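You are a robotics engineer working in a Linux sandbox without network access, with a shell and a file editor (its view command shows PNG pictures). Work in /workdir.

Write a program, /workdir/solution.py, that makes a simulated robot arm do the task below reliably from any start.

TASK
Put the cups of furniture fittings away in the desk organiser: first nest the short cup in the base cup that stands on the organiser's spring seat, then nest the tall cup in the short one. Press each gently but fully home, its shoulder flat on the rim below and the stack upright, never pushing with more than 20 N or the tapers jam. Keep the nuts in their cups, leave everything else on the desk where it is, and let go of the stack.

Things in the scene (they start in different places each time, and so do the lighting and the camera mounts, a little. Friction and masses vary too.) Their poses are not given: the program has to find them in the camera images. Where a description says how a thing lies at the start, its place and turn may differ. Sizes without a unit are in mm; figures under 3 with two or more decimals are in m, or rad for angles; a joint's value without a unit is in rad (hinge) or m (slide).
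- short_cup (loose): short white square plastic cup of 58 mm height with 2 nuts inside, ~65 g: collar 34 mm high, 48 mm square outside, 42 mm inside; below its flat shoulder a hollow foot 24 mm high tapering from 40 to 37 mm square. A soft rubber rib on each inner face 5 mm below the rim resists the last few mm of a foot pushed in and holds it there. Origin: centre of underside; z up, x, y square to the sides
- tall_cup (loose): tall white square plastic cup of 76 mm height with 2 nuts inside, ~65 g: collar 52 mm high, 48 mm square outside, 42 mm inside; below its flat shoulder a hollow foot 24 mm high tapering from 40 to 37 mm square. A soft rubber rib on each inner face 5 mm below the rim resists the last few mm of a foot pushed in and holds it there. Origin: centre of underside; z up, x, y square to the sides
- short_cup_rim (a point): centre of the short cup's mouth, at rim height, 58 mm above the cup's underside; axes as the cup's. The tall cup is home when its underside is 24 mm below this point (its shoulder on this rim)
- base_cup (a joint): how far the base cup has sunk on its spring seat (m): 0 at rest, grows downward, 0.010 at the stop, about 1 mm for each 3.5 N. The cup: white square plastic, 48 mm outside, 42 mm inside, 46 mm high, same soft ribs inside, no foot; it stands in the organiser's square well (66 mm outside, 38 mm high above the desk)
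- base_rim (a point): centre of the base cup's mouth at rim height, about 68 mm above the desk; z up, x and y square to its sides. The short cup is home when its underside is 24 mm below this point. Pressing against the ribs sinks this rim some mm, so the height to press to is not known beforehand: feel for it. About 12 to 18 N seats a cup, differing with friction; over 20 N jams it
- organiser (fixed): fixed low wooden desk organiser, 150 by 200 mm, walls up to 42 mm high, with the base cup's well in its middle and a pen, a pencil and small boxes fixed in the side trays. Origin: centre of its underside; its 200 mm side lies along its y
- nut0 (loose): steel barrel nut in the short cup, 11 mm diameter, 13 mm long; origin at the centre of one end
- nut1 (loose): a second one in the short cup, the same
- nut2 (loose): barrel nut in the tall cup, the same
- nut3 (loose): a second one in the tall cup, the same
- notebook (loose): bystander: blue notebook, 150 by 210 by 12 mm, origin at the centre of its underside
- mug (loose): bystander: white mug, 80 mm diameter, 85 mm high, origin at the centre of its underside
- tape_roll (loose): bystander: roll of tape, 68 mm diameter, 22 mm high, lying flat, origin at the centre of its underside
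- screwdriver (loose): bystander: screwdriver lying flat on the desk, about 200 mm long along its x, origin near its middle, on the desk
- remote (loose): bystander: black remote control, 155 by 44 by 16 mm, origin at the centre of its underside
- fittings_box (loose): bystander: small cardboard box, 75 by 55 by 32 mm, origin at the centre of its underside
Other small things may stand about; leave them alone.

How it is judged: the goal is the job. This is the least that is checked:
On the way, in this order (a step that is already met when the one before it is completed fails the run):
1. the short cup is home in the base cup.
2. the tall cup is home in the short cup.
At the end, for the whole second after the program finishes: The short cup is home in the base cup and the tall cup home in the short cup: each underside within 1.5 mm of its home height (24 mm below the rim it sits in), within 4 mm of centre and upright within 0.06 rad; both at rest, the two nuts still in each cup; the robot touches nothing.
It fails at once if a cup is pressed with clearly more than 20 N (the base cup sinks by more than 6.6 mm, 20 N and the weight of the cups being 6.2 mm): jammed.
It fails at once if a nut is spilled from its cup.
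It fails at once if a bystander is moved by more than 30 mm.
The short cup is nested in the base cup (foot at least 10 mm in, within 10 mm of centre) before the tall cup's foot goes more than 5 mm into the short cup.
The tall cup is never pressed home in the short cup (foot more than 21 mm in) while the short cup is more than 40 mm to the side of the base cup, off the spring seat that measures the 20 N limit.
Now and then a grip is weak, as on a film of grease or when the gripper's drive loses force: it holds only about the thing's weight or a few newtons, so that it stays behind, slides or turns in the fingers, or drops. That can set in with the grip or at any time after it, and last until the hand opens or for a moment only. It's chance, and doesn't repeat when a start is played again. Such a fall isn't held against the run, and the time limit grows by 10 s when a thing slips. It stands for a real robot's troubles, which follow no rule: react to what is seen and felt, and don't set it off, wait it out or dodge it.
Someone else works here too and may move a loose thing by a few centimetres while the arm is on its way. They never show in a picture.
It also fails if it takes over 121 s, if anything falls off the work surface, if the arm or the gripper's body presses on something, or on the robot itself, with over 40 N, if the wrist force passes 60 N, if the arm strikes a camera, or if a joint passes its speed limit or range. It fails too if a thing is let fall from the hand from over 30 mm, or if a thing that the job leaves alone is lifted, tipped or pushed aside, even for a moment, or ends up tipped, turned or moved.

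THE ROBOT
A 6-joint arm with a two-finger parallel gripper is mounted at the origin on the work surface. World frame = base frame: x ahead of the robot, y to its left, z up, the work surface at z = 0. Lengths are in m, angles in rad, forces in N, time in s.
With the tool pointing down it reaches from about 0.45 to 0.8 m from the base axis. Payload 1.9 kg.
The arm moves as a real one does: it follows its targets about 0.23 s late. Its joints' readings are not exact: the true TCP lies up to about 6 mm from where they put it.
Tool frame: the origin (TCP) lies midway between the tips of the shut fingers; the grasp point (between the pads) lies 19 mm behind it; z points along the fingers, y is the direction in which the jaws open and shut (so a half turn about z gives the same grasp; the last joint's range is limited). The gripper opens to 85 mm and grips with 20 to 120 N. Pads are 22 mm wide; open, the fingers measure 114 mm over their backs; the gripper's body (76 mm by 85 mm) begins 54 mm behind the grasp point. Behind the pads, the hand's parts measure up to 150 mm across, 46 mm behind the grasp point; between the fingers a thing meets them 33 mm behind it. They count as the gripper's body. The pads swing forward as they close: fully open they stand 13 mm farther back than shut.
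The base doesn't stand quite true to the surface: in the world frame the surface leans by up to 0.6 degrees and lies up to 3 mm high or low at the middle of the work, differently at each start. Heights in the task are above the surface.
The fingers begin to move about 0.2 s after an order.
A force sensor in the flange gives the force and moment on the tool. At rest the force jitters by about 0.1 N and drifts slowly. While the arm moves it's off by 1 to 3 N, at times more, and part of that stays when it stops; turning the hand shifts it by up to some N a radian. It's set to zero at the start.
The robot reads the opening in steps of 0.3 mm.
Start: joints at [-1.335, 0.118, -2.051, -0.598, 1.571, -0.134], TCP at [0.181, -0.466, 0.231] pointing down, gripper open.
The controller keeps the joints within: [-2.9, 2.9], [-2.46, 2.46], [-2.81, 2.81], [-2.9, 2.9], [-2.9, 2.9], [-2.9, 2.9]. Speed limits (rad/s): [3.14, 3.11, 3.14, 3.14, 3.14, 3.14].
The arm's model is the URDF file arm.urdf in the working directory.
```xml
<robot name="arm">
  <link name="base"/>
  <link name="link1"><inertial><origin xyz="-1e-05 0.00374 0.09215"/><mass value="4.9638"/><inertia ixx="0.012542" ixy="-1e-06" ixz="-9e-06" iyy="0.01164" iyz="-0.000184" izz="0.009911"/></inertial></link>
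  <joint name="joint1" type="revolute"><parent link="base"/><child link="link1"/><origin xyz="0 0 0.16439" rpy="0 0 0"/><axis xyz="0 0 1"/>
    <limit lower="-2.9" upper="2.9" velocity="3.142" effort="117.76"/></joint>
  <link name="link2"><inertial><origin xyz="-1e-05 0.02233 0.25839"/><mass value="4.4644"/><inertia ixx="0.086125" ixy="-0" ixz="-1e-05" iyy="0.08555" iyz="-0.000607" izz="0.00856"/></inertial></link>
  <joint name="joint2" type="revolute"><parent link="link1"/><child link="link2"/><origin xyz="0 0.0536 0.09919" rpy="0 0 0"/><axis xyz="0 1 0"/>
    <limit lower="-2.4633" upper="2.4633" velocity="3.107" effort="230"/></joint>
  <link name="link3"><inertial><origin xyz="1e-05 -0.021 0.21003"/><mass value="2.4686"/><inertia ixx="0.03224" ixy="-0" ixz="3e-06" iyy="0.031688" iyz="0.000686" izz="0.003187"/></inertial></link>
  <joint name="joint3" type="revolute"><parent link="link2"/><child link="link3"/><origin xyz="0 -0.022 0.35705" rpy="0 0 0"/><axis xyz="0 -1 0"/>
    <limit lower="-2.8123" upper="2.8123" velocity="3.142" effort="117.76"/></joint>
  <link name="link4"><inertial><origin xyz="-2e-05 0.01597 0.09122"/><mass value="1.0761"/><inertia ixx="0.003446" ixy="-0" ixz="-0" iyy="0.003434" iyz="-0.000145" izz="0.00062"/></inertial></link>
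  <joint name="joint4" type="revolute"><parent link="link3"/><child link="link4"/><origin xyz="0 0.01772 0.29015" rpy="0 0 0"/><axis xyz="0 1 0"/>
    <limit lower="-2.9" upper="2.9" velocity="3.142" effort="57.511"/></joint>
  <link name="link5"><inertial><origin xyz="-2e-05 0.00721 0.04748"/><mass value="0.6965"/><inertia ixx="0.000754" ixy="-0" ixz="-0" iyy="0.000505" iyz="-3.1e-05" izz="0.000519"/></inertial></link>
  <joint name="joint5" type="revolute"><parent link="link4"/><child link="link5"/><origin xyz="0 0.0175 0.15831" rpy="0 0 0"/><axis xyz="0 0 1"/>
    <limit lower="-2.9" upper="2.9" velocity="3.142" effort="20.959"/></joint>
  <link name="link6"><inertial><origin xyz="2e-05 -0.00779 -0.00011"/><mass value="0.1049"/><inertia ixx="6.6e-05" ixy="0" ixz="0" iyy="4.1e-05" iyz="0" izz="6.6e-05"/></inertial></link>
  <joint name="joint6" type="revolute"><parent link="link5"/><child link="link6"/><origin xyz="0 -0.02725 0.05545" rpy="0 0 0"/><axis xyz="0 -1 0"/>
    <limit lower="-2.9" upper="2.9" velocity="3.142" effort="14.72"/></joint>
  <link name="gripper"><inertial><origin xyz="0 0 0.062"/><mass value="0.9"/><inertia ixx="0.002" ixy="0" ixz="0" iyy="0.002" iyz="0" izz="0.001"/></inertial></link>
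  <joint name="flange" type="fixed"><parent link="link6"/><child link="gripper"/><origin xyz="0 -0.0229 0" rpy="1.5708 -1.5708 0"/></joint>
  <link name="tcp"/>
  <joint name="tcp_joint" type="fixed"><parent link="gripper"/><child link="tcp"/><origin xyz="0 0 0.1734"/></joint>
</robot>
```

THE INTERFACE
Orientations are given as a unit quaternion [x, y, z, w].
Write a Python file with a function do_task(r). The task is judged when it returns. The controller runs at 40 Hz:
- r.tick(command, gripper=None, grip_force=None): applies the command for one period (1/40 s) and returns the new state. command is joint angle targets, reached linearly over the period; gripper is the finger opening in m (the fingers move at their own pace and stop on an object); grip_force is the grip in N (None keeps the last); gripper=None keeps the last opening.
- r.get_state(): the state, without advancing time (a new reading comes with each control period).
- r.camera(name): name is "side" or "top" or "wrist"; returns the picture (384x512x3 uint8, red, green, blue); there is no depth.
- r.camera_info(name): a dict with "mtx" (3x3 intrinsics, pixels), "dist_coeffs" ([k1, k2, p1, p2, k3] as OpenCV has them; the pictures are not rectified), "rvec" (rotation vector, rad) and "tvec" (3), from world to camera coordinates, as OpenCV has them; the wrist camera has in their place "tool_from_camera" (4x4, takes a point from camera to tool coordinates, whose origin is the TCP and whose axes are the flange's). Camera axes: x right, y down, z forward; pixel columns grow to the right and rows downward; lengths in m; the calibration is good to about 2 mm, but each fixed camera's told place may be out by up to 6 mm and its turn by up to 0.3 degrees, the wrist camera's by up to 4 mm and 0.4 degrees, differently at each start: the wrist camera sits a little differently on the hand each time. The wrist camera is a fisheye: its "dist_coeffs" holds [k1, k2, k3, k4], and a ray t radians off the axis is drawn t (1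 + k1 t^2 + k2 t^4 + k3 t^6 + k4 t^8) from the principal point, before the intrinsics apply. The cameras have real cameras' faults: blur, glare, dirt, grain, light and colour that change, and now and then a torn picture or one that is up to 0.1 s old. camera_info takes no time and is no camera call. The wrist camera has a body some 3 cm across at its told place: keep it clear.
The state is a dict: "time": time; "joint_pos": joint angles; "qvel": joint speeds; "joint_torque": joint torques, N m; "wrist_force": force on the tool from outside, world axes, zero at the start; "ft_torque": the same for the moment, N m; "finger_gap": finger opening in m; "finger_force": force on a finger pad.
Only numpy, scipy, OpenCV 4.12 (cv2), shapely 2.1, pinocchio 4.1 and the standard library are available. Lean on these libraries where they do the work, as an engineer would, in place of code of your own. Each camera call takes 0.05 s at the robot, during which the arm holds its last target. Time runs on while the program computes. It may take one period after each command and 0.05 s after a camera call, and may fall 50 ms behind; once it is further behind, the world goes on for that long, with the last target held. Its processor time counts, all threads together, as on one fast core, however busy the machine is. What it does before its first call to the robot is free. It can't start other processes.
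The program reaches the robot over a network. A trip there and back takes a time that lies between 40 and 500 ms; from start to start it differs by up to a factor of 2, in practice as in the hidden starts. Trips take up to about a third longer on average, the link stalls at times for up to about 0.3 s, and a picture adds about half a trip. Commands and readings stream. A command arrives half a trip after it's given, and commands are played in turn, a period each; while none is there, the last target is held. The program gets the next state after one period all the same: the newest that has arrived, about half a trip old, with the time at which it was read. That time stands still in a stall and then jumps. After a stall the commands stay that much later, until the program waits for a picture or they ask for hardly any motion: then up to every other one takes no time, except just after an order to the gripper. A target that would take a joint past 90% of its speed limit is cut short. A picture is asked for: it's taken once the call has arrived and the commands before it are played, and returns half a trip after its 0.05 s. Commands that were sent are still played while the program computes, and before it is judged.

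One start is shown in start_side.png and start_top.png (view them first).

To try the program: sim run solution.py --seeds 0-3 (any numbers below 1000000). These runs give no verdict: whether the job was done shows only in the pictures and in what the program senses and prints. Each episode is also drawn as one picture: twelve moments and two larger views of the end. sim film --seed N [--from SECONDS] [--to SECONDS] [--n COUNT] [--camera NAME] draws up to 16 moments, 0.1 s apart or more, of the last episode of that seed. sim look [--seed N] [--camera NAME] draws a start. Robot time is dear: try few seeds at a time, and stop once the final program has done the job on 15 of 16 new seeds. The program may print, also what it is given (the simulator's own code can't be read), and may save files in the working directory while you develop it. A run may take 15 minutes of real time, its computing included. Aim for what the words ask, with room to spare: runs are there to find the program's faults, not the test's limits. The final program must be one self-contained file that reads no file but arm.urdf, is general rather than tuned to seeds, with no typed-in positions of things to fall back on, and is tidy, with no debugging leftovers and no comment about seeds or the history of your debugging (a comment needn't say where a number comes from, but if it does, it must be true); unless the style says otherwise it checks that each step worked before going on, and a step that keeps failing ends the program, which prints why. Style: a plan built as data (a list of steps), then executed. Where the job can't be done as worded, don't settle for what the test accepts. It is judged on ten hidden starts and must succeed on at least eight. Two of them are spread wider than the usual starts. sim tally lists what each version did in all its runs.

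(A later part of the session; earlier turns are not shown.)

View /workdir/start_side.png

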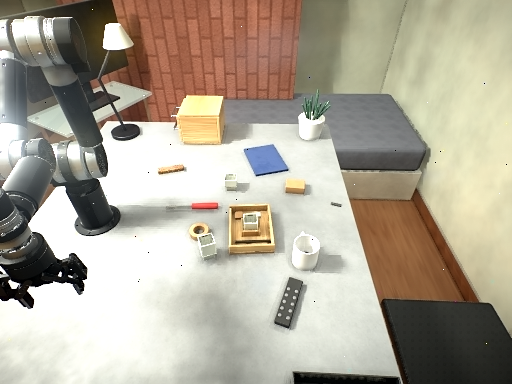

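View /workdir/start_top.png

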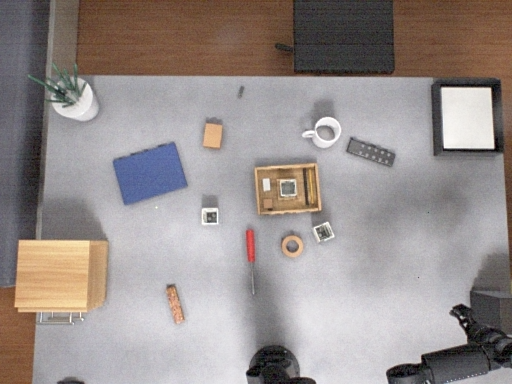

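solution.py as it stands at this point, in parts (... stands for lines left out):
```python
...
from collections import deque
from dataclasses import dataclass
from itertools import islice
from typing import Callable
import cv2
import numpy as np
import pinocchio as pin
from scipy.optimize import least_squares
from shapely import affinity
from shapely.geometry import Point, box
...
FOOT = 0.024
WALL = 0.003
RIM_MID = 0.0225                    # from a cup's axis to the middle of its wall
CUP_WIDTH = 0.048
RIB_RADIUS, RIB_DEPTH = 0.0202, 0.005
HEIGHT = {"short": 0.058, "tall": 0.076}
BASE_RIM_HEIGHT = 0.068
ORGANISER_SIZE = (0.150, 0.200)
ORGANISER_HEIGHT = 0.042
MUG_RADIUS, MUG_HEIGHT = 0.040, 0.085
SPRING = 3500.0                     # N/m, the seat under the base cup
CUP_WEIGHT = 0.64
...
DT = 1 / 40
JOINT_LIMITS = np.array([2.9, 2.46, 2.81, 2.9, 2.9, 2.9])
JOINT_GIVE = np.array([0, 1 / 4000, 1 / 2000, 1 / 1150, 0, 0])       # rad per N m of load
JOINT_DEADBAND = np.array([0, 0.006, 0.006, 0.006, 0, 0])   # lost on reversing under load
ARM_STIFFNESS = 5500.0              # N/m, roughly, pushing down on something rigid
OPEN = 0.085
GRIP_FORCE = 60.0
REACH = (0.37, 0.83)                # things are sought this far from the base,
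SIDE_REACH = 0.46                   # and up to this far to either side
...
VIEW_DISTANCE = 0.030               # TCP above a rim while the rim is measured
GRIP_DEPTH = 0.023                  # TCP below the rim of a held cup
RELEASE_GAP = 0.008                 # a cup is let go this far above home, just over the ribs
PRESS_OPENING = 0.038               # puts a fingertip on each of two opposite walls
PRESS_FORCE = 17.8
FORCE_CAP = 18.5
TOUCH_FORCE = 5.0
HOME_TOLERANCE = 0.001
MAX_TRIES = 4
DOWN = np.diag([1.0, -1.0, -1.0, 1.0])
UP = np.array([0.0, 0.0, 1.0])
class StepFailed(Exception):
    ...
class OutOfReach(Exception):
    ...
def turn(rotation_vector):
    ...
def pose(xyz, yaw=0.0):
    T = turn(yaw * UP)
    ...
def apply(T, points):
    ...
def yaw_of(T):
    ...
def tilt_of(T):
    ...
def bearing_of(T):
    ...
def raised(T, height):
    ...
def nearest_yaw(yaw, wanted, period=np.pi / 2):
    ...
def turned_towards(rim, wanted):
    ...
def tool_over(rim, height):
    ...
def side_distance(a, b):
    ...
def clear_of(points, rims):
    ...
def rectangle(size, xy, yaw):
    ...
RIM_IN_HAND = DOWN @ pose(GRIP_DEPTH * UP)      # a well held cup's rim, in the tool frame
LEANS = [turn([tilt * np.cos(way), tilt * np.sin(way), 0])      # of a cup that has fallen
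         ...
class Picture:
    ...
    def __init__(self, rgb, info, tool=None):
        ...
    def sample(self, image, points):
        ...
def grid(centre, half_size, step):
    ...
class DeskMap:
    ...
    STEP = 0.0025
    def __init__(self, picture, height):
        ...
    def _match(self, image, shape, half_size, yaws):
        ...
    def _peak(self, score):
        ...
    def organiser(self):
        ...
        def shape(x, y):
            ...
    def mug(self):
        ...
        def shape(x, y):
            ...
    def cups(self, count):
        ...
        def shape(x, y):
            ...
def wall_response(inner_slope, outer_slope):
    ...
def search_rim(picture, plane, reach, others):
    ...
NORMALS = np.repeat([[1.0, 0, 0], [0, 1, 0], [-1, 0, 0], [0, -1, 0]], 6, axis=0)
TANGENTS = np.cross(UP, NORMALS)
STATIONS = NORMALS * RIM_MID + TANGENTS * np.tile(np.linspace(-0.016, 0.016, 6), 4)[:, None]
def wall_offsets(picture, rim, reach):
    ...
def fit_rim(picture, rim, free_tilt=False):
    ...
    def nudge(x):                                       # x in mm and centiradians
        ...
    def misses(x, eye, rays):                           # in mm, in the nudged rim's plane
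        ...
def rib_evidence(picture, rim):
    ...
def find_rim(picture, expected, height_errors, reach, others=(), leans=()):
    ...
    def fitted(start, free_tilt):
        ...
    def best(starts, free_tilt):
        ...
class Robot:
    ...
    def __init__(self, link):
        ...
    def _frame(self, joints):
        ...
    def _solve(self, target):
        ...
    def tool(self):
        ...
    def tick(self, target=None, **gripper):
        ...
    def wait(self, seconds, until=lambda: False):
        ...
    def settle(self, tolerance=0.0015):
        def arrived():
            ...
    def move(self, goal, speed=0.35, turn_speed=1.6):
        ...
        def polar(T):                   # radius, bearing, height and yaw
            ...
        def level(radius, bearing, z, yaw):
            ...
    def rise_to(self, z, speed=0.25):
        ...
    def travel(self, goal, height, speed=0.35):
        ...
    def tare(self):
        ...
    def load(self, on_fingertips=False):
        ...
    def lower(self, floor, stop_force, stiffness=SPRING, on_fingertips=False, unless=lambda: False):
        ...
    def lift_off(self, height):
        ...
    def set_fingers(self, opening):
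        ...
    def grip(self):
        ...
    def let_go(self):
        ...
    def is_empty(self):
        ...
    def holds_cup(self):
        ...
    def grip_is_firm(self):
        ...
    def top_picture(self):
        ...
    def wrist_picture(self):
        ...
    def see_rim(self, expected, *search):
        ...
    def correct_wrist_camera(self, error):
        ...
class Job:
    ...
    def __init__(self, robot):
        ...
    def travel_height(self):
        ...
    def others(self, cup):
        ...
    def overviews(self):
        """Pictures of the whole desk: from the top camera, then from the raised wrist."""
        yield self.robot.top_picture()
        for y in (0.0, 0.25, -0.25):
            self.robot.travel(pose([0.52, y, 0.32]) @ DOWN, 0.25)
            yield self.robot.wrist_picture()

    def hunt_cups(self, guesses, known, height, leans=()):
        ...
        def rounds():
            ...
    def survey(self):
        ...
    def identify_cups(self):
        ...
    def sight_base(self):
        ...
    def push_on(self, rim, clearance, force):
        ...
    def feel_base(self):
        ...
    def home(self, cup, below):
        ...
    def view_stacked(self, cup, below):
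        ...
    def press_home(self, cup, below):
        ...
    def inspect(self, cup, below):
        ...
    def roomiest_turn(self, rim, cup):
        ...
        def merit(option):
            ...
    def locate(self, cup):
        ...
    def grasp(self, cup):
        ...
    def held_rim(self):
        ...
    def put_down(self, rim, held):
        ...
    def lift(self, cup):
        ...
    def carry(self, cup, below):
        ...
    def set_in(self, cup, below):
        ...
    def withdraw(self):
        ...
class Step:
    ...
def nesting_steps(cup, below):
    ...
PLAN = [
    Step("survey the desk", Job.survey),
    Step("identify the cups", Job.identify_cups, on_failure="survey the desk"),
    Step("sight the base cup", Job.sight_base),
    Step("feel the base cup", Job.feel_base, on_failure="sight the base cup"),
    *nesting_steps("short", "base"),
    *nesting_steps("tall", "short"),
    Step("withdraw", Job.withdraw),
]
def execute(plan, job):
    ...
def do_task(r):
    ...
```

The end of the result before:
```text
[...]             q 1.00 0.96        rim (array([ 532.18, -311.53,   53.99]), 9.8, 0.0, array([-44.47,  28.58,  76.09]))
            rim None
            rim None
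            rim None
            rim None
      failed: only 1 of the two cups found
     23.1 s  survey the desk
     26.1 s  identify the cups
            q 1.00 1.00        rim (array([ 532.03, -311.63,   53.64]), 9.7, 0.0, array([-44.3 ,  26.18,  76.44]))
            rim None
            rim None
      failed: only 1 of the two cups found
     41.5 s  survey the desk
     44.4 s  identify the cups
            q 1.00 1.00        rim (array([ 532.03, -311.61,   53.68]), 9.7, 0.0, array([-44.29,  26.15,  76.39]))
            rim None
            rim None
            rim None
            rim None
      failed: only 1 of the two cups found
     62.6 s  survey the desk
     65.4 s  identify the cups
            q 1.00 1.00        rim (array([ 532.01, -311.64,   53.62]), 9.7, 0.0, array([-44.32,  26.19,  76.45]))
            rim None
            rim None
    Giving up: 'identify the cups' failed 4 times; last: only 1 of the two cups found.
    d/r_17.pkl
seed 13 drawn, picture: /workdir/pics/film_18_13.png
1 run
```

```bash
cd /workdir; cat > e4.py <<'E'
import sys; sys.path.insert(0,"/workdir")
import solution as S, numpy as np, pickle, os
def do_task(r):
    rb=S.Robot(r); p=rb.top_picture(); out={"cups":S.DeskMap(p,.068).cups(2),"org":S.DeskMap(p,.042).organiser(),"v":[],"wi":rb.wrist_info}
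    for b in (-0.5,0,0.5):
        rb.travel(S.pose(0,b)@S.pose([0.50,0,0.36])@S.DOWN,0.25); p=rb.wrist_picture(); out["v"].append((p.rgb.astype(np.uint8),p.tool)); print(rb.joints.round(2))
    pickle.dump(out,open(f"d/ov_{len(os.listdir('d'))}.pkl","wb"))
E
sim run e4.py --seeds 13; sim run e4.py --seeds 1-2 | grep seed; cat > to.py <<'E'
import solution as S, pickle, numpy as np, glob, cv2, time
np.set_printoptions(precision=3,suppress=True,linewidth=200)
rows=[]
for f in sorted(glob.glob('d/ov_*')):
    d=pickle.load(open(f,'rb')); print(f,[c[:2,3] for c in d['cups']],d['org'][:2,3]); row=[]
    for im,T in d['v']:
        p=S.Picture(im,d['wi'],T); o=S.DeskMap(p,.042).organiser(); known=[S.raised(d['org'],.026)]; t=time.process_time()
        g=[S.search_rim(p,S.pose([*(T[:2,3]*1.1),z]),.24,known) for z in (.052,.07)]; t=time.process_time()-t
        print('  org',None if o is None else o[:2,3],'ncc',[c[:2,3] for c in S.DeskMap(p,.068).cups(2)],'rim',[(x[:2,3],round(S.fit_rim(p,x)[1],2)) for x in g],'%.1f'%t)
        row.append(np.clip(im*(250/np.percentile(im,99.7)),0,255).astype(np.uint8))
    rows.append(np.hstack(row))
cv2.imwrite('m.png',np.vstack(rows)[...,::-1])
E
python3 to.py
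```

View /workdir/m.png

```text
seed 13: ran (9.89 s, 0.28 s of it while the program computed)
  peaks (forces smoothed over 0.04 s; joint_speed as a share of its limit): {'wrist_N': 0.97, 'joint_speed': 0.26}
  printed:
    [-0.63 -0.02 -1.72 -0.13  1.57 -0.13]
    [-0.13 -0.02 -1.72 -0.13  1.57 -0.13]
    [ 0.37 -0.02 -1.72 -0.13  1.57 -0.13]
seed 13 drawn, picture: /workdir/pics/film_19_13.png
1 run
seed 1: ran (9.87 s, 0.28 s of it while the program computed)
seed 2: ran (9.77 s, 0.32 s of it while the program computed)
seed 1 drawn, picture: /workdir/pics/film_21_1.png
seed 2 drawn, picture: /workdir/pics/film_21_2.png
d/ov_18.pkl [array([ 0.537, -0.302]), array([0.43 , 0.383])] [0.698 0.135]
  org None ncc [array([ 0.53, -0.31])] rim [(array([ 0.531, -0.313]), np.float64(1.0)), (array([ 0.529, -0.311]), np.float64(1.0))] 0.5
  org [0.69  0.128] ncc [array([ 0.53 , -0.302])] rim [(array([ 0.389, -0.062]), np.float64(0.46)), (array([ 0.395, -0.06 ]), np.float64(0.38))] 0.5
  org None ncc [array([0.425, 0.372])] rim [(array([0.42, 0.38]), np.float64(1.0)), (array([0.425, 0.374]), np.float64(1.0))] 0.6
d/ov_19.pkl [array([0.402, 0.33 ]), array([ 0.59, -0.19])] [0.48  0.007]
  org [0.467 0.   ] ncc [array([ 0.575, -0.198]), array([0.467, 0.003])] rim [(array([ 0.58 , -0.195]), np.float64(0.96)), (array([ 0.576, -0.198]), np.float64(0.96))] 0.6
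  org [0.467 0.003] ncc [array([0.467, 0.003]), array([ 0.578, -0.188])] rim [(array([ 0.578, -0.196]), np.float64(0.96)), (array([ 0.578, -0.189]), np.float64(0.96))] 0.6
  org [0.467 0.005] ncc [array([0.392, 0.323]), array([0.465, 0.005])] rim [(array([0.386, 0.327]), np.float64(1.0)), (array([0.391, 0.324]), np.float64(1.0))] 0.6
d/ov_20.pkl [array([ 0.585, -0.163]), array([0.405, 0.268])] [0.612 0.135]
  org None ncc [array([ 0.585, -0.175])] rim [(array([ 0.589, -0.171]), np.float64(1.0)), (array([ 0.586, -0.175]), np.float64(1.0))] 0.6
  org [0.612 0.13 ] ncc [array([0.402, 0.265])] rim [(array([ 0.586, -0.173]), np.float64(0.96)), (array([ 0.586, -0.167]), np.float64(0.96))] 0.6
  org [0.61  0.125] ncc [array([0.402, 0.258])] rim [(array([0.396, 0.257]), np.float64(1.0)), (array([0.402, 0.258]), np.float64(1.0))] 0.6
```

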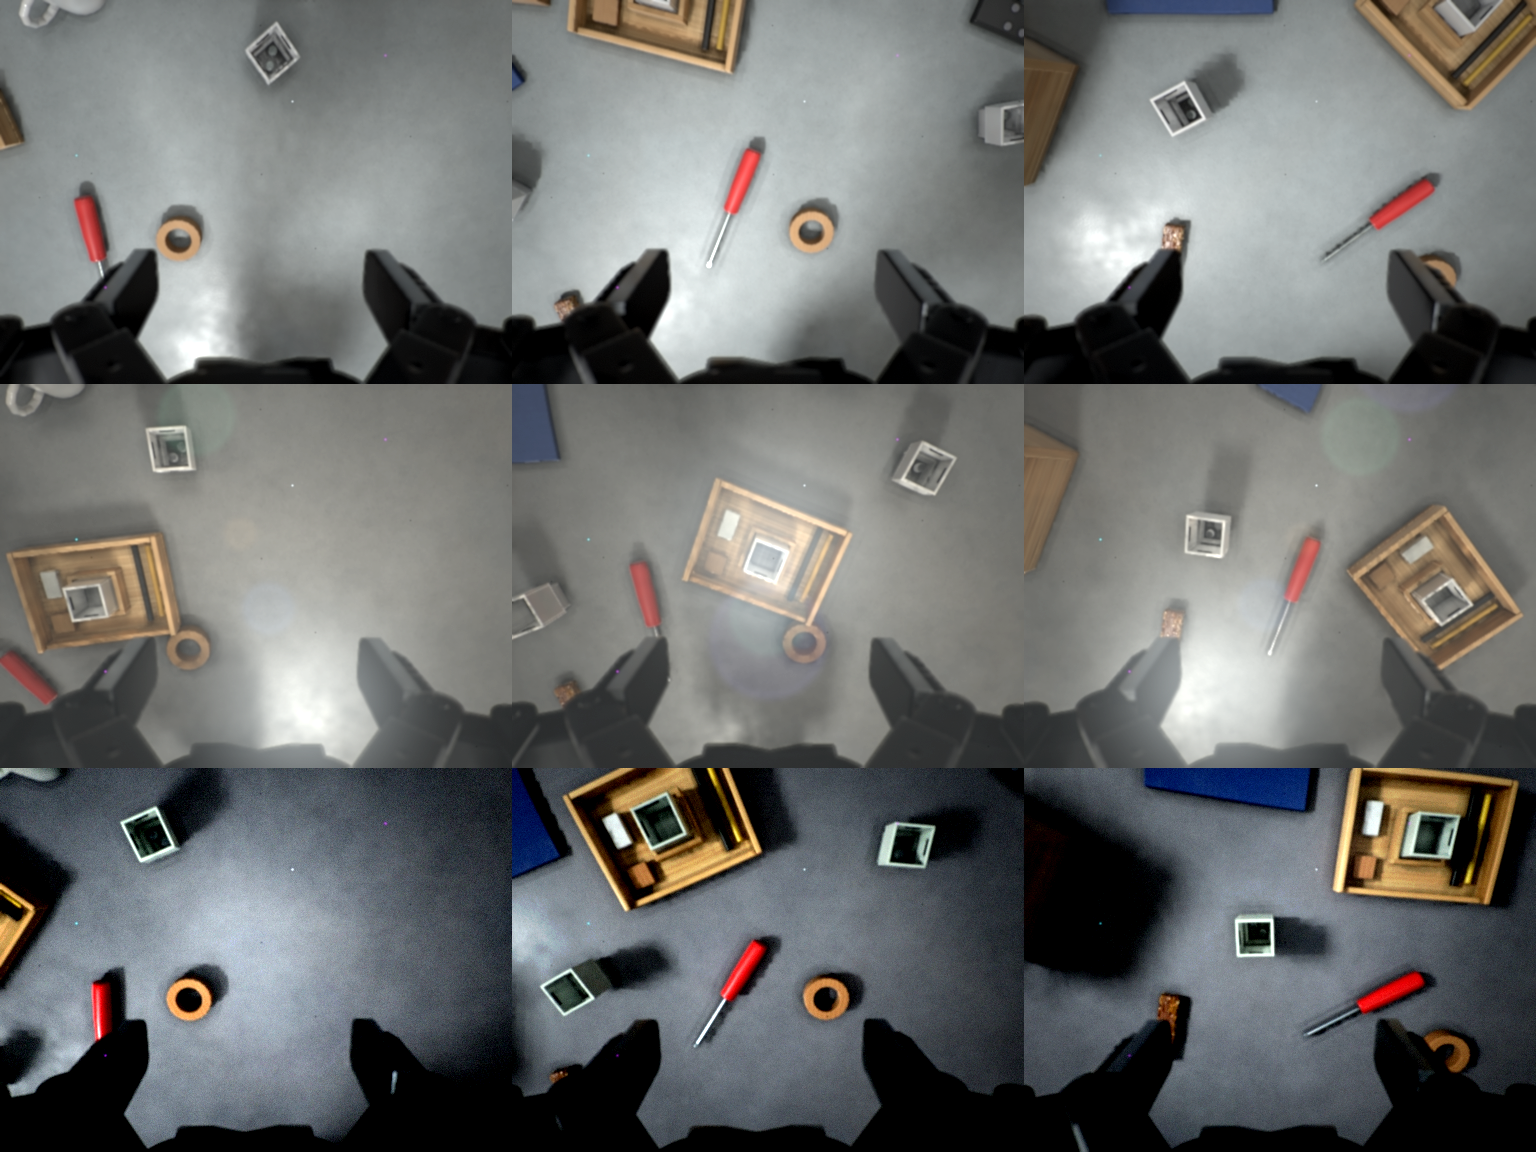

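```bash
cd /workdir; python3 - <<'E'
s=open('solution.py').read()
a='''        for y in (0.0, 0.25, -0.25):
            self.robot.travel(pose([0.52, y, 0.32]) @ DOWN, 0.25)
'''
assert a in s
s=s.replace(a,'''        for bearing in (0.0, 0.5, -0.5):
            self.robot.travel(pose(0, bearing) @ pose([np.mean(REACH), 0, 0.36]) @ DOWN, 0.25)
''')
open('solution.py','w').write(s)
E
cat solution.py; awk 'length>100' solution.py
```

```text
"""Nest the short cup in the organiser's base cup, then the tall cup in the short one.

The top camera says roughly where things are, the wrist camera measures the cups'
square rims, and heights in the stack are taken by touch.  Each cup is set into the
mouth below it and let go, so that it centres itself on the ribs; the fingertips then
press on its rim.  (Held in the stiff grip, a cup a hair off centre binds on one rib.)

Poses are 4x4 matrices in the world frame; units are m, rad, N and s.
"""
from collections import deque
from dataclasses import dataclass
from itertools import islice
from typing import Callable

import cv2
import numpy as np
import pinocchio as pin
from scipy.optimize import least_squares
from shapely import affinity
from shapely.geometry import Point, box

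# The things.
FOOT = 0.024
WALL = 0.003
RIM_MID = 0.0225                    # from a cup's axis to the middle of its wall
CUP_WIDTH = 0.048
RIB_RADIUS, RIB_DEPTH = 0.0202, 0.005
HEIGHT = {"short": 0.058, "tall": 0.076}
BASE_RIM_HEIGHT = 0.068
ORGANISER_SIZE = (0.150, 0.200)
ORGANISER_HEIGHT = 0.042
MUG_RADIUS, MUG_HEIGHT = 0.040, 0.085
SPRING = 3500.0                     # N/m, the seat under the base cup
CUP_WEIGHT = 0.64

# The robot.
DT = 1 / 40
JOINT_LIMITS = np.array([2.9, 2.46, 2.81, 2.9, 2.9, 2.9])
JOINT_GIVE = np.array([0, 1 / 4000, 1 / 2000, 1 / 1150, 0, 0])       # rad per N m of load
JOINT_DEADBAND = np.array([0, 0.006, 0.006, 0.006, 0, 0])   # lost on reversing under load
ARM_STIFFNESS = 5500.0              # N/m, roughly, pushing down on something rigid
OPEN = 0.085
GRIP_FORCE = 60.0
REACH = (0.37, 0.83)                # things are sought this far from the base,
SIDE_REACH = 0.46                   # and up to this far to either side

# The way of working.
VIEW_DISTANCE = 0.030               # TCP above a rim while the rim is measured
GRIP_DEPTH = 0.023                  # TCP below the rim of a held cup
RELEASE_GAP = 0.008                 # a cup is let go this far above home, just over the ribs
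PRESS_OPENING = 0.038               # puts a fingertip on each of two opposite walls
PRESS_FORCE = 17.8
FORCE_CAP = 18.5
TOUCH_FORCE = 5.0
HOME_TOLERANCE = 0.001
MAX_TRIES = 4

DOWN = np.diag([1.0, -1.0, -1.0, 1.0])
UP = np.array([0.0, 0.0, 1.0])


class StepFailed(Exception):
    """A step's check did not pass."""


class OutOfReach(Exception):
    """The arm cannot take the pose asked of it."""


# ------------------------------------------------------------------ geometry

def turn(rotation_vector):
    return pin.SE3(pin.exp3(np.asarray(rotation_vector, float)), np.zeros(3)).homogeneous


def pose(xyz, yaw=0.0):
    T = turn(yaw * UP)
    T[:3, 3] = xyz
    return T


def apply(T, points):
    return points @ T[:3, :3].T + T[:3, 3]


def yaw_of(T):
    return np.arctan2(T[1, 0], T[0, 0])


def tilt_of(T):
    return np.arccos(min(abs(T[2, 2]), 1.0))


def bearing_of(T):
    """Direction of `T` from the base; as a yaw, it puts the last joint in mid-range."""
    return np.arctan2(T[1, 3], T[0, 3])


def raised(T, height):
    return pose(height * UP) @ T


def nearest_yaw(yaw, wanted, period=np.pi / 2):
    return wanted + (yaw - wanted + period / 2) % period - period / 2


def turned_towards(rim, wanted):
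    """The same square rim, described with its x axis as near `wanted` as it can be."""
    return rim @ pose(0, nearest_yaw(yaw_of(rim), wanted) - yaw_of(rim))


def tool_over(rim, height):
    """Tool pointing down, square to `rim` and `height` above its centre."""
    return pose(rim[:3, 3] + height * UP, yaw_of(rim)) @ DOWN


def side_distance(a, b):
    return np.linalg.norm(a[:2, 3] - b[:2, 3])


def clear_of(points, rims):
    """Which of `points` could be the centre of a rim other than `rims`: aside, or on top."""
    clear = np.ones(points.shape[:-1], bool)
    for rim in rims:
        offset = points - rim[:3, 3]
        clear &= (np.linalg.norm(offset[..., :2], axis=-1) > 0.035) | (offset[..., 2] > 0.025)
    return clear


def rectangle(size, xy, yaw):
    shape = box(-size[0] / 2, -size[1] / 2, size[0] / 2, size[1] / 2)
    return affinity.translate(affinity.rotate(shape, yaw, use_radians=True), *xy)


RIM_IN_HAND = DOWN @ pose(GRIP_DEPTH * UP)      # a well held cup's rim, in the tool frame
LEANS = [turn([tilt * np.cos(way), tilt * np.sin(way), 0])      # of a cup that has fallen
         for tilt in (0.25, 0.5) for way in np.radians(range(0, 360, 45))]


# -------------------------------------------------------------------- vision

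class Picture:
    """A camera image that can be sampled at world points; `tool` is given for the wrist's."""

    def __init__(self, rgb, info, tool=None):
        self.rgb = rgb.astype(np.float32)
        self.grey = self.rgb @ np.float32([0.15, 0.45, 0.4])    # little red: white against wood
        self.matrix = np.asarray(info["mtx"], float)
        self.distortion = np.asarray(info["dist_coeffs"], float)
        self.tool = tool
        if tool is None:
            self.from_world = pose(info["tvec"]) @ turn(info["rvec"])
        else:
            self.from_world = np.linalg.inv(tool @ info["tool_from_camera"])

    def sample(self, image, points):
        """Values of `image` at a (rows, columns, 3) array of world points."""
        p = apply(self.from_world, points).reshape(-1, 1, 3)
        p[..., 2] = np.maximum(p[..., 2], 1e-3)
        if self.tool is None:
            uv = cv2.projectPoints(p, np.zeros(3), np.zeros(3), self.matrix, self.distortion)[0]
        else:
            uv = cv2.fisheye.distortPoints(p[..., :2] / p[..., 2:], self.matrix, self.distortion)
        uv = uv.reshape(*points.shape[:2], 2).astype(np.float32)
        return cv2.remap(image, uv, None, cv2.INTER_LINEAR, borderMode=cv2.BORDER_REPLICATE)


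def grid(centre, half_size, step):
    """A level grid of points about `centre`; rows run along x and columns along y."""
    nx, ny = (round(half / step) for half in np.broadcast_to(half_size, 2))
    x, y = np.mgrid[-nx:nx + 1, -ny:ny + 1] * step
    return np.dstack([x, y, np.zeros_like(x)]) + centre


class DeskMap:
    """A picture redrawn as a plan of the reachable desk, for finding things roughly."""

    STEP = 0.0025

    def __init__(self, picture, height):
        self.points = grid([0.58, 0.0, height], (0.34, 0.56), self.STEP)
        radius = np.linalg.norm(self.points[..., :2], axis=2)
        self.reachable = ((radius > REACH[0]) & (radius < REACH[1])
                          & (abs(self.points[..., 1]) < SIDE_REACH))
        rgb = picture.sample(picture.rgb, self.points) + 1
        rgb /= np.median(rgb[self.reachable], axis=0)
        self.white = rgb.min(axis=2)
        warmth = (rgb[..., 0] - rgb[..., 2]) / (rgb.sum(axis=2) + 0.2)
        self.wood = np.clip(cv2.GaussianBlur(warmth, (0, 0), 1) / 0.1, 0, 1)

    def _match(self, image, shape, half_size, yaws):
        """Best match of the template `shape(x, y)` at each point, and the yaw that gives it."""
        offsets = grid(0, half_size, self.STEP)
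        padded = np.pad(image, len(offsets) // 2, mode="edge")
        scores = []
        for yaw in yaws:
            x, y, _ = np.moveaxis(apply(pose(0, -yaw), offsets), 2, 0)
            template = shape(x, y).astype(np.float32)
            scores.append(cv2.matchTemplate(padded, template, cv2.TM_CCOEFF_NORMED))
        best = np.where(self.reachable, np.max(scores, axis=0), -1)
        return best, np.asarray(yaws)[np.argmax(scores, axis=0)]

    def _peak(self, score):
        return np.unravel_index(score.argmax(), score.shape)

    def organiser(self):
        """Pose of the organiser (a wooden rectangle with a colourless cup in its middle), or None."""
        def shape(x, y):
            inside = (abs(x) < ORGANISER_SIZE[0] / 2) & (abs(y) < ORGANISER_SIZE[1] / 2)
            return inside & (np.maximum(abs(x), abs(y)) > CUP_WIDTH / 2)

        score, yaw = self._match(self.wood, shape, 0.13, np.radians(range(0, 180, 6)))
        middle, around = (cv2.blur(self.wood, (n, n)) for n in (11, 51))
        score = np.where(middle < 0.8 * around - 0.03, score, -1)
        at = self._peak(score)
        return pose(self.points[at], yaw[at]) if score[at] > 0.55 else None

    def mug(self):
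        """Centre of the best bright, colourless ring of the mug's size."""
        def shape(x, y):
            return np.exp(-0.5 * ((np.hypot(x, y) - MUG_RADIUS + 0.003) / 0.004) ** 2)

        score, _ = self._match(self.white, shape, 0.055, [0.0])
        return self.points[self._peak(score - cv2.blur(self.wood, (35, 35)))][:2]

    def cups(self, count):
        """Poses of the likeliest cups (bright squares, dark inside, not brown), best first."""
        def shape(x, y):
            out = np.maximum(abs(x), abs(y))
            return (np.exp(-0.5 * ((out - RIM_MID) / 0.003) ** 2)
                    - 0.6 / (1 + np.exp((out - 0.017) / 0.0015)))

        score, yaw = self._match(self.white, shape, 0.035, np.radians(np.arange(0, 90, 7.5)))
        mean, wood = (cv2.blur(image, (19, 19)) for image in (self.white, self.wood))
        contrast = np.sqrt(np.abs(cv2.blur(self.white ** 2, (19, 19)) - mean ** 2))
        score = score * contrast / (contrast + 0.01) - 0.6 * wood
        found = []
        while len(found) < count and score.max() > 0.4:
            at = self._peak(score)
            found.append(pose(self.points[at], yaw[at]))
            score[np.linalg.norm(self.points - self.points[at], axis=2) < CUP_WIDTH] = -1
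        return found


def wall_response(inner_slope, outer_slope):
    """How much two outward brightness slopes, a wall apart, look like the wall's top.

    It is brighter than the cup's inside and, unless in shadow, than what lies outside.
    """
    return inner_slope + np.maximum(-outer_slope, 0.4 * outer_slope)


def search_rim(picture, plane, reach, others):
    """The likeliest rim in the xy plane of the pose `plane`, near its origin and not on `others`."""
    step, inner, outer = 0.001, 21, 24                  # the wall's edges, in steps
    across = np.float32([-0.5, 0, 0.5])
    along = np.full(39, 1 / 39, np.float32)
    offsets = grid(0, reach + 0.035, step)
    points = apply(plane, offsets)
    view = picture.sample(picture.grey, points)
    view = cv2.GaussianBlur(np.log(view + 0.2 * view.mean() + 1), (0, 0), 0.7)
    allowed = np.float32((np.linalg.norm(offsets, axis=2) <= reach) & clear_of(points, others))
    mid = len(view) // 2
    found = []
    for degrees in range(0, 90, 3):
        spin = cv2.getRotationMatrix2D((mid, mid), -degrees, 1)
        turned = cv2.warpAffine(view, spin, view.shape, borderMode=cv2.BORDER_REPLICATE)
        score = cv2.warpAffine(allowed, spin, view.shape, flags=cv2.INTER_NEAREST)
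        for axis, kernels in enumerate([(along, across), (across, along)]):
            slope = np.clip(cv2.sepFilter2D(turned, -1, *kernels), -0.2, 0.2)
            for side in (1, -1):
                edges = (side * np.roll(slope, -side * edge, axis) for edge in (inner, outer))
                score *= np.maximum(wall_response(*edges), 0)
        i, j = np.unravel_index(score.argmax(), score.shape)
        found.append((score[i, j], degrees, [(i - mid) * step, (j - mid) * step, 0]))
    _, degrees, offset = max(found)
    return plane @ pose(0, np.radians(degrees)) @ pose(offset)


# Stations along the middle of a rim, six to a side, in the rim's own frame.
NORMALS = np.repeat([[1.0, 0, 0], [0, 1, 0], [-1, 0, 0], [0, -1, 0]], 6, axis=0)
TANGENTS = np.cross(UP, NORMALS)
STATIONS = NORMALS * RIM_MID + TANGENTS * np.tile(np.linspace(-0.016, 0.016, 6), 4)[:, None]


def wall_offsets(picture, rim, reach):
    """At each station, how far outward the wall's bright top shows, and how clearly."""
    step = 0.00025
    n = round((reach + WALL / 2) / step)
    across = np.arange(-n, n + 1) * step
    along = np.linspace(-0.003, 0.003, 7)
    points = (STATIONS[:, None, None] + TANGENTS[:, None, None] * along[:, None, None]
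              + NORMALS[:, None, None] * across[:, None])
    values = picture.sample(picture.grey, apply(rim, points).reshape(-1, len(across), 3))
    profiles = values.reshape(points.shape[:3]).mean(axis=1)
    slope = np.gradient(cv2.GaussianBlur(profiles, (9, 1), 1.5), axis=1)
    width = round(WALL / step)
    response = wall_response(slope[:, :-width], slope[:, width:])
    peak = response[:, 1:-1].argmax(axis=1) + 1
    before, top, after = (response[np.arange(len(peak)), peak + k] for k in (-1, 0, 1))
    fraction = np.clip(0.5 * (before - after) / np.minimum(before - 2 * top + after, -1e-9), -1, 1)
    return across[peak] + WALL / 2 + step * fraction, top


def fit_rim(picture, rim, free_tilt=False):
    """Refine a rim's pose; also returns the share of stations that agree with it."""
    def nudge(x):                                       # x in mm and centiradians
        tilt = x[4:] if free_tilt else (0, 0)
        return pose(x[:3] / 1000) @ turn(np.array([*tilt, x[3]]) / 100)

    def misses(x, eye, rays):                           # in mm, in the nudged rim's plane
        back = np.linalg.inv(nudge(x))
        eye, rays = apply(back, eye), rays @ back[:3, :3].T
        hits = eye - rays * (eye[2] / rays[:, 2:])
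        return ((hits * NORMALS).sum(axis=1) - RIM_MID) * 1000

    for reach in (0.003, 0.002, 0.0018):
        offsets, clarity = wall_offsets(picture, rim, reach)
        weights = np.sqrt(np.clip(clarity / max(np.median(clarity), 1e-6), 0, 1))
        eye = np.linalg.inv(picture.from_world @ rim)[:3, 3]
        rays = STATIONS + NORMALS * offsets[:, None] - eye
        x = least_squares(lambda x: weights * misses(x, eye, rays), np.zeros(6 if free_tilt else 4),
                          loss="cauchy", f_scale=0.3, xtol=1e-3, ftol=1e-3).x
        rim = rim @ nudge(x)
    return rim, np.mean((abs(misses(x, eye, rays)) < 0.5) & (clarity > 0))


def rib_evidence(picture, rim):
    """From 0 to 1, how well dark ribs show where a cup with this rim would have them."""
    along = np.array([np.linspace(*span, 5) for span in [(-15, -12), (-6, 6), (12, 15)]]) / 1000
    points = (NORMALS[::6, None] * RIB_RADIUS - RIB_DEPTH * UP
              + TANGENTS[::6, None] * along.reshape(-1, 1))
    values = picture.sample(picture.grey, apply(rim, points))
    before, rib, after = values.reshape(4, 3, 5).mean(axis=2).T
    contrast = picture.sample(picture.grey, apply(rim, grid(0, CUP_WIDTH / 2, 0.002))).std() + 0.5
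    darker = np.clip(2 * (np.minimum(before, after) - rib) / contrast, 0, 1)
    return np.sort(darker)[1:].mean()                   # the nearest wall hides its own rib


def find_rim(picture, expected, height_errors, reach, others=(), leans=()):
    """Pose of a cup rim within `reach` of `expected`, and not one of `others`; or None.

    It is sought at each of `height_errors`, also tilted by each of the rotations `leans`,
    but is given the expected tilt unless another fits clearly better.
    """
    def fitted(start, free_tilt):
        rim, agreement = fit_rim(picture, start, free_tilt)
< truncated lines 348-583 >
...st."""
        yield self.robot.top_picture()
        for bearing in (0.0, 0.5, -0.5):
            self.robot.travel(pose(0, bearing) @ pose([np.mean(REACH), 0, 0.36]) @ DOWN, 0.25)
            yield self.robot.wrist_picture()

    def hunt_cups(self, guesses, known, height, leans=()):
        """Yield the rims of cups other than `known`, looking from `height` ever more widely."""
        def rounds():
            yield guesses
            for picture in self.overviews():
                yield DeskMap(picture, BASE_RIM_HEIGHT).cups(4)

        known, tried = list(known), []
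        for candidates in rounds():
            for guess in candidates:
                if not clear_of(guess[:3, 3], known + tried):
                    continue
                tried.append(guess)
                guess = pose([*guess[:2, 3], BASE_RIM_HEIGHT], yaw_of(guess))
                view = tool_over(turned_towards(guess, bearing_of(guess)), height - guess[2, 3])
                self.robot.travel(view, height)
                rim = self.robot.see_rim(guess, np.arange(-0.016, 0.025, 0.008), 0.07, known, leans)
                if rim is not None:
                    known.append(rim)
                    yield rim

    def survey(self):
        """Find the organiser and the mug, and the likely places of the cups."""
        for picture in self.overviews():
            self.organiser = DeskMap(picture, ORGANISER_HEIGHT).organiser()
            if self.organiser is not None:
                self.rims["base"] = raised(self.organiser, BASE_RIM_HEIGHT - ORGANISER_HEIGHT)
                self.mug = DeskMap(picture, MUG_HEIGHT).mug()
                self.cup_guesses = DeskMap(picture, BASE_RIM_HEIGHT).cups(4)
                return
        raise StepFailed("the organiser is nowhere to be seen")

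    def identify_cups(self):
        """Visit both loose cups and tell them apart by height."""
        guesses = [T for T in self.cup_guesses if side_distance(T, self.organiser) > 0.08]
        guesses[:2] = sorted(guesses[:2], key=lambda T: side_distance(T, self.robot.target))
        rims = list(islice(self.hunt_cups(guesses, [self.rims["base"]], self.travel_height()), 2))
        if len(rims) < 2:
            raise StepFailed(f"only {len(rims)} of the two cups found")
        short, tall = sorted(rims, key=lambda T: T[2, 3])
        if abs(tall[2, 3] - short[2, 3] - (HEIGHT["tall"] - HEIGHT["short"])) > 0.011:
            raise StepFailed("the two cups found are not a short and a tall one")
        self.rims.update(short=short, tall=tall)

    def sight_base(self):
        """Measure the base rim twice, a quarter turn apart, which also locates the camera."""
        robot = self.robot
        guess = turned_towards(self.rims["base"], bearing_of(self.rims["base"]))
        quarter = np.copysign(np.pi / 2, yaw_of(robot.target) - yaw_of(guess))
        robot.travel(tool_over(guess @ pose(0, quarter), 0.04), self.travel_height())
        first = robot.see_rim(guess, (-0.008, 0, 0.008), 0.04)
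        if first is None:
            raise StepFailed("no base cup seen in the organiser")
        first_tool = robot.target
        robot.move(tool_over(first @ pose(0, -quarter), VIEW_DISTANCE))
        second = robot.see_rim(first, (0,), 0.02)
        if second is None:
            raise StepFailed("the base cup was lost from sight")
        error = np.linalg.solve((first_tool - robot.target)[:2, :2], (first - second)[:2, 3])
        if np.linalg.norm(error) > 0.009:
            raise StepFailed("the two views of the base cup disagree")
        robot.correct_wrist_camera(np.r_[error, 0])
        self.rims["base"] = pose(-robot.target[:3, :2] @ error) @ second

    # Feeling and pressing.

    def push_on(self, rim, clearance, force):
        """Push on a rim with the fingertips; returns the load and the rim's unloaded height."""
        robot = self.robot
        robot.tick(gripper=PRESS_OPENING)
        robot.move(tool_over(rim, clearance))
        robot.set_fingers(PRESS_OPENING)
        robot.tare()
        met = robot.lower(rim[2, 3] - clearance - 0.012, force, on_fingertips=True)
        load = robot.load(on_fingertips=True)
        height = robot.tool()[2, 3] + load / SPRING
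        robot.lift_off(0.016)
        robot.tick(gripper=OPEN)
        if not met:
            raise StepFailed(f"the fingertips met only {load:.1f} N")
        return load, height

    def feel_base(self):
        """Take the base rim's height by touch; from here on the camera's heights match it."""
        base = self.rims["base"]
        _, self.felt["base"] = self.push_on(base, 0.007, TOUCH_FORCE)
        error = base[2, 3] - self.felt["base"]
        if abs(error) > 0.010:
            raise StepFailed("the base rim is not where it was seen")
        self.robot.correct_wrist_camera(-error * UP)
        self.rims = {name: raised(rim, -error) for name, rim in self.rims.items()}

    def home(self, cup, below):
        """Pose of the rim of `cup` when it is home in `below`, at rest."""
        z = self.felt[below] + HEIGHT[cup] - FOOT - CUP_WEIGHT / SPRING
        return pose([*self.rims[below][:2, 3], z], yaw_of(self.rims["base"]))

    def view_stacked(self, cup, below):
        """The rim of `cup`, checked to be standing in the mouth of `below`."""
        home = self.home(cup, below)
        self.robot.tick(gripper=OPEN)
        self.robot.travel(tool_over(home, VIEW_DISTANCE + 0.004), home[2, 3] + 0.05)
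        rim = self.robot.see_rim(home, (0, 0.006, 0.014, 0.022), 0.02)
        if rim is None:
            self.lost.add(cup)
            raise StepFailed(f"the {cup} cup is not seen on the stack")
        self.rims[cup] = rim
        if side_distance(rim, home) > 0.006 or rim[2, 3] - home[2, 3] > FOOT / 2:
            raise StepFailed(f"the {cup} cup does not sit in the {below} cup")
        return rim

    def press_home(self, cup, below):
        home, rim = self.home(cup, below), self.rims[cup]
        over = pose([*(rim[:2, 3] + home[:2, 3]) / 2, rim[2, 3]], yaw_of(home))
        load, self.felt[cup] = self.push_on(over, 0.004, PRESS_FORCE)
        gap = self.felt[cup] - home[2, 3]
        print(f"  pressed with {load:.1f} N; {gap * 1000:+.2f} mm from home")
        if abs(gap) > HOME_TOLERANCE:
            raise StepFailed(f"the {cup} cup is not home")

    def inspect(self, cup, below):
        """With the hand clear, see that the cup's rim is centred over the one below: upright."""
        off = side_distance(self.view_stacked(cup, below), self.home(cup, below))
        print(f"  rim seen {off * 1000:.1f} mm off centre")
        if off > 0.002:
            raise StepFailed(f"the {cup} cup leans")

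    # Picking and placing.

    def roomiest_turn(self, rim, cup):
        """`rim` turned so that the open fingers have the most room on either side of it."""
        obstacles = [Point(self.mug).buffer(MUG_RADIUS + 0.025),        # with its handle
                     rectangle(ORGANISER_SIZE, self.organiser[:2, 3], yaw_of(self.organiser))]
        obstacles += [rectangle((CUP_WIDTH, CUP_WIDTH), T[:2, 3], yaw_of(T))
                      for T in self.others(cup)]

        def merit(option):
            fingers = rectangle((0.03, 0.125), option[:2, 3], yaw_of(option))
            room = sum(min(fingers.distance(o), 0.02) - fingers.intersection(o).area / 0.03
                       for o in obstacles)
            turn = abs(nearest_yaw(yaw_of(option), 0, 2 * np.pi) - yaw_of(self.rims["base"]))
            return room - 0.002 * turn

        rim = turned_towards(rim, bearing_of(rim))
        return max((rim @ pose(0, k * np.pi / 2) for k in (-1, 0, 1)), key=merit)

    def locate(self, cup):
        """Look at a cup from close above where it was; if it is not there, search for it."""
        robot, rim = self.robot, None
        robot.set_fingers(OPEN)
        if cup not in self.lost:
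            last = self.roomiest_turn(self.rims[cup], cup)
            view = tool_over(last, max(MUG_HEIGHT + 0.01 - last[2, 3], VIEW_DISTANCE))
            robot.travel(view, self.travel_height())
            rim = robot.see_rim(last, (-0.006, 0, 0.006), 0.07, self.others(cup))
        if rim is None:
            above_all = max(self.felt.values()) + HEIGHT[cup] + 0.01
            guess = pose([*self.rims[cup][:2, 3], above_all])
            rim = next(self.hunt_cups([guess], self.others(cup), above_all, LEANS), None)
        if rim is None:
            raise StepFailed(f"the {cup} cup is not to be found standing")
        self.rims[cup] = rim
        self.lost.discard(cup)

    def grasp(self, cup):
        """Lower the open fingers around a cup, see that it is still there, and grip its collar."""
        robot = self.robot
        rim = self.roomiest_turn(self.rims[cup], cup)
        gripping = rim @ np.linalg.inv(RIM_IN_HAND)
        above = rim @ pose(VIEW_DISTANCE * UP) @ DOWN
        robot.move(raised(above, max(robot.target[2, 3] - above[2, 3], 0)))
        robot.move(above)
        robot.move(raised(gripping, 0.014), 0.15)
        if robot.lower(gripping[2, 3], 7.0, ARM_STIFFNESS):
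            robot.lift_off(0.04)
            raise StepFailed("the fingers met something on the way down")
        seen = robot.see_rim(rim, (0,), 0.06, self.others(cup))
        if seen is None or side_distance(seen, rim) > 0.005:
            raise StepFailed(f"the {cup} cup is not seen midway between the fingers")
        self.rims[cup] = rim
        self.stands.setdefault(cup, rim.copy())
        robot.grip()
        if not robot.grip_is_firm():
            raise StepFailed("the grip is empty or weak")

    def held_rim(self):
        """The held cup's rim in the tool frame, or None if it cannot be made out."""
        robot = self.robot
        rim = robot.see_rim(robot.target @ RIM_IN_HAND, (0, -0.006, -0.012, -0.018), 0.012)
        return None if rim is None else np.linalg.inv(robot.tool()) @ rim

    def put_down(self, rim, held):
        """Stand the held cup at the pose `rim`; `held` is its rim in the tool frame, if seen."""
        robot, standing = self.robot, rim @ np.linalg.inv(RIM_IN_HAND)
        least_slip, most_slip = (0, GRIP_DEPTH) if held is None else (held[2, 3] + GRIP_DEPTH,) * 2
        height = min(most_slip + 0.004, robot.target[2, 3] - standing[2, 3])
        robot.travel(raised(standing, height), robot.target[2, 3], 0.2)
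        robot.lower(standing[2, 3] + least_slip + 0.001, TOUCH_FORCE, ARM_STIFFNESS,
                    unless=robot.is_empty)
        robot.let_go()

    def lift(self, cup):
        """Lift a little and see that the cup has come along without slipping."""
        robot = self.robot
        robot.move(raised(robot.target, 0.012), 0.05)
        held = self.held_rim()
        slipped = held is not None and held[2, 3] + GRIP_DEPTH > 0.005
        if slipped or not robot.grip_is_firm():
            self.put_down(self.rims[cup], held)
            raise StepFailed(f"the grip is weak or the {cup} cup slips in it")

    def carry(self, cup, below):
        """Over to the stack, high enough to clear it even if the cup slides in the fingers."""
        robot = self.robot
        above = tool_over(self.home(cup, below), FOOT + 0.022 - GRIP_DEPTH)
        robot.travel(above, above[2, 3], 0.2)
        robot.settle()
        if robot.is_empty() and side_distance(robot.last_held_at, above) > 0.01:
            self.rims[cup][:2, 3] = robot.last_held_at[:2, 3]
            self.lost.add(cup)
            raise StepFailed(f"the {cup} cup dropped on the way")

    def set_in(self, cup, below):
        """Lower the held cup's foot into the mouth of `below` and let go."""
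        robot, home = self.robot, self.home(cup, below)
        held = self.held_rim()
        if not robot.is_empty():
            seated = home @ np.linalg.inv(RIM_IN_HAND if held is None else held)
            if held is not None:
                robot.move(raised(seated, FOOT + 0.002), 0.08)
            stopped = robot.lower(seated[2, 3] + RELEASE_GAP, TOUCH_FORCE, unless=robot.is_empty)
            if stopped and not robot.is_empty() and robot.tool()[2, 3] - seated[2, 3] > 0.015:
                robot.lift_off(0.025)
                self.rims[cup] = self.stands[cup].copy()
                self.put_down(self.rims[cup], held)
                raise StepFailed("the foot caught on the rim")
        self.rims[cup] = raised(home, RELEASE_GAP)
        robot.let_go()

    def withdraw(self):
        self.robot.move(raised(self.robot.target, 0.04))
        self.robot.settle(0.005)


# ---------------------------------------------------------------------- plan

@dataclass(frozen=True)
class Step:
    name: str
    action: Callable
    args: tuple = ()
    on_failure: str = ""        # the step to go back to; by default the same one


def nesting_steps(cup, below):
    locate, check = f"locate the {cup} cup", f"check that the {cup} cup sits in the {below} cup"
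    return [
        Step(locate, Job.locate, (cup,)),
        Step(f"grasp the {cup} cup", Job.grasp, (cup,), locate),
        Step(f"lift the {cup} cup", Job.lift, (cup,), locate),
        Step(f"carry the {cup} cup", Job.carry, (cup, below), locate),
        Step(f"set the {cup} cup in", Job.set_in, (cup, below), locate),
        Step(check, Job.view_stacked, (cup, below), locate),
        Step(f"press the {cup} cup home", Job.press_home, (cup, below), check),
        Step(f"inspect the {cup} cup", Job.inspect, (cup, below), check),
    ]


PLAN = [
    Step("survey the desk", Job.survey),
    Step("identify the cups", Job.identify_cups, on_failure="survey the desk"),
    Step("sight the base cup", Job.sight_base),
    Step("feel the base cup", Job.feel_base, on_failure="sight the base cup"),
    *nesting_steps("short", "base"),
    *nesting_steps("tall", "short"),
    Step("withdraw", Job.withdraw),
]


def execute(plan, job):
    """Run the steps in order, going back where one fails, until one has failed too often."""
    names = [step.name for step in plan]
    failures = dict.fromkeys(names, 0)
    index = 0
    while index < len(plan):
        step = plan[index]
        print(f"{job.robot.state['time']:5.1f} s  {step.name}")
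        try:
            step.action(job, *step.args)
            index += 1
        except StepFailed as reason:
            failures[step.name] += 1
            if failures[step.name] == MAX_TRIES:
                print(f"Giving up: '{step.name}' failed {MAX_TRIES} times; last: {reason}.")
                return
            print(f"  failed: {reason}")
            index = names.index(step.on_failure or step.name)
        except OutOfReach as reason:
            print(f"Giving up on '{step.name}': {reason}.")
            return
    print("Done: both cups are home.")


def do_task(r):
    execute(PLAN, Job(Robot(r)))
        """Pose of the organiser (a wooden rectangle with a colourless cup in its middle), or None."""
    """The likeliest rim in the xy plane of the pose `plane`, near its origin and not on `others`."""
```

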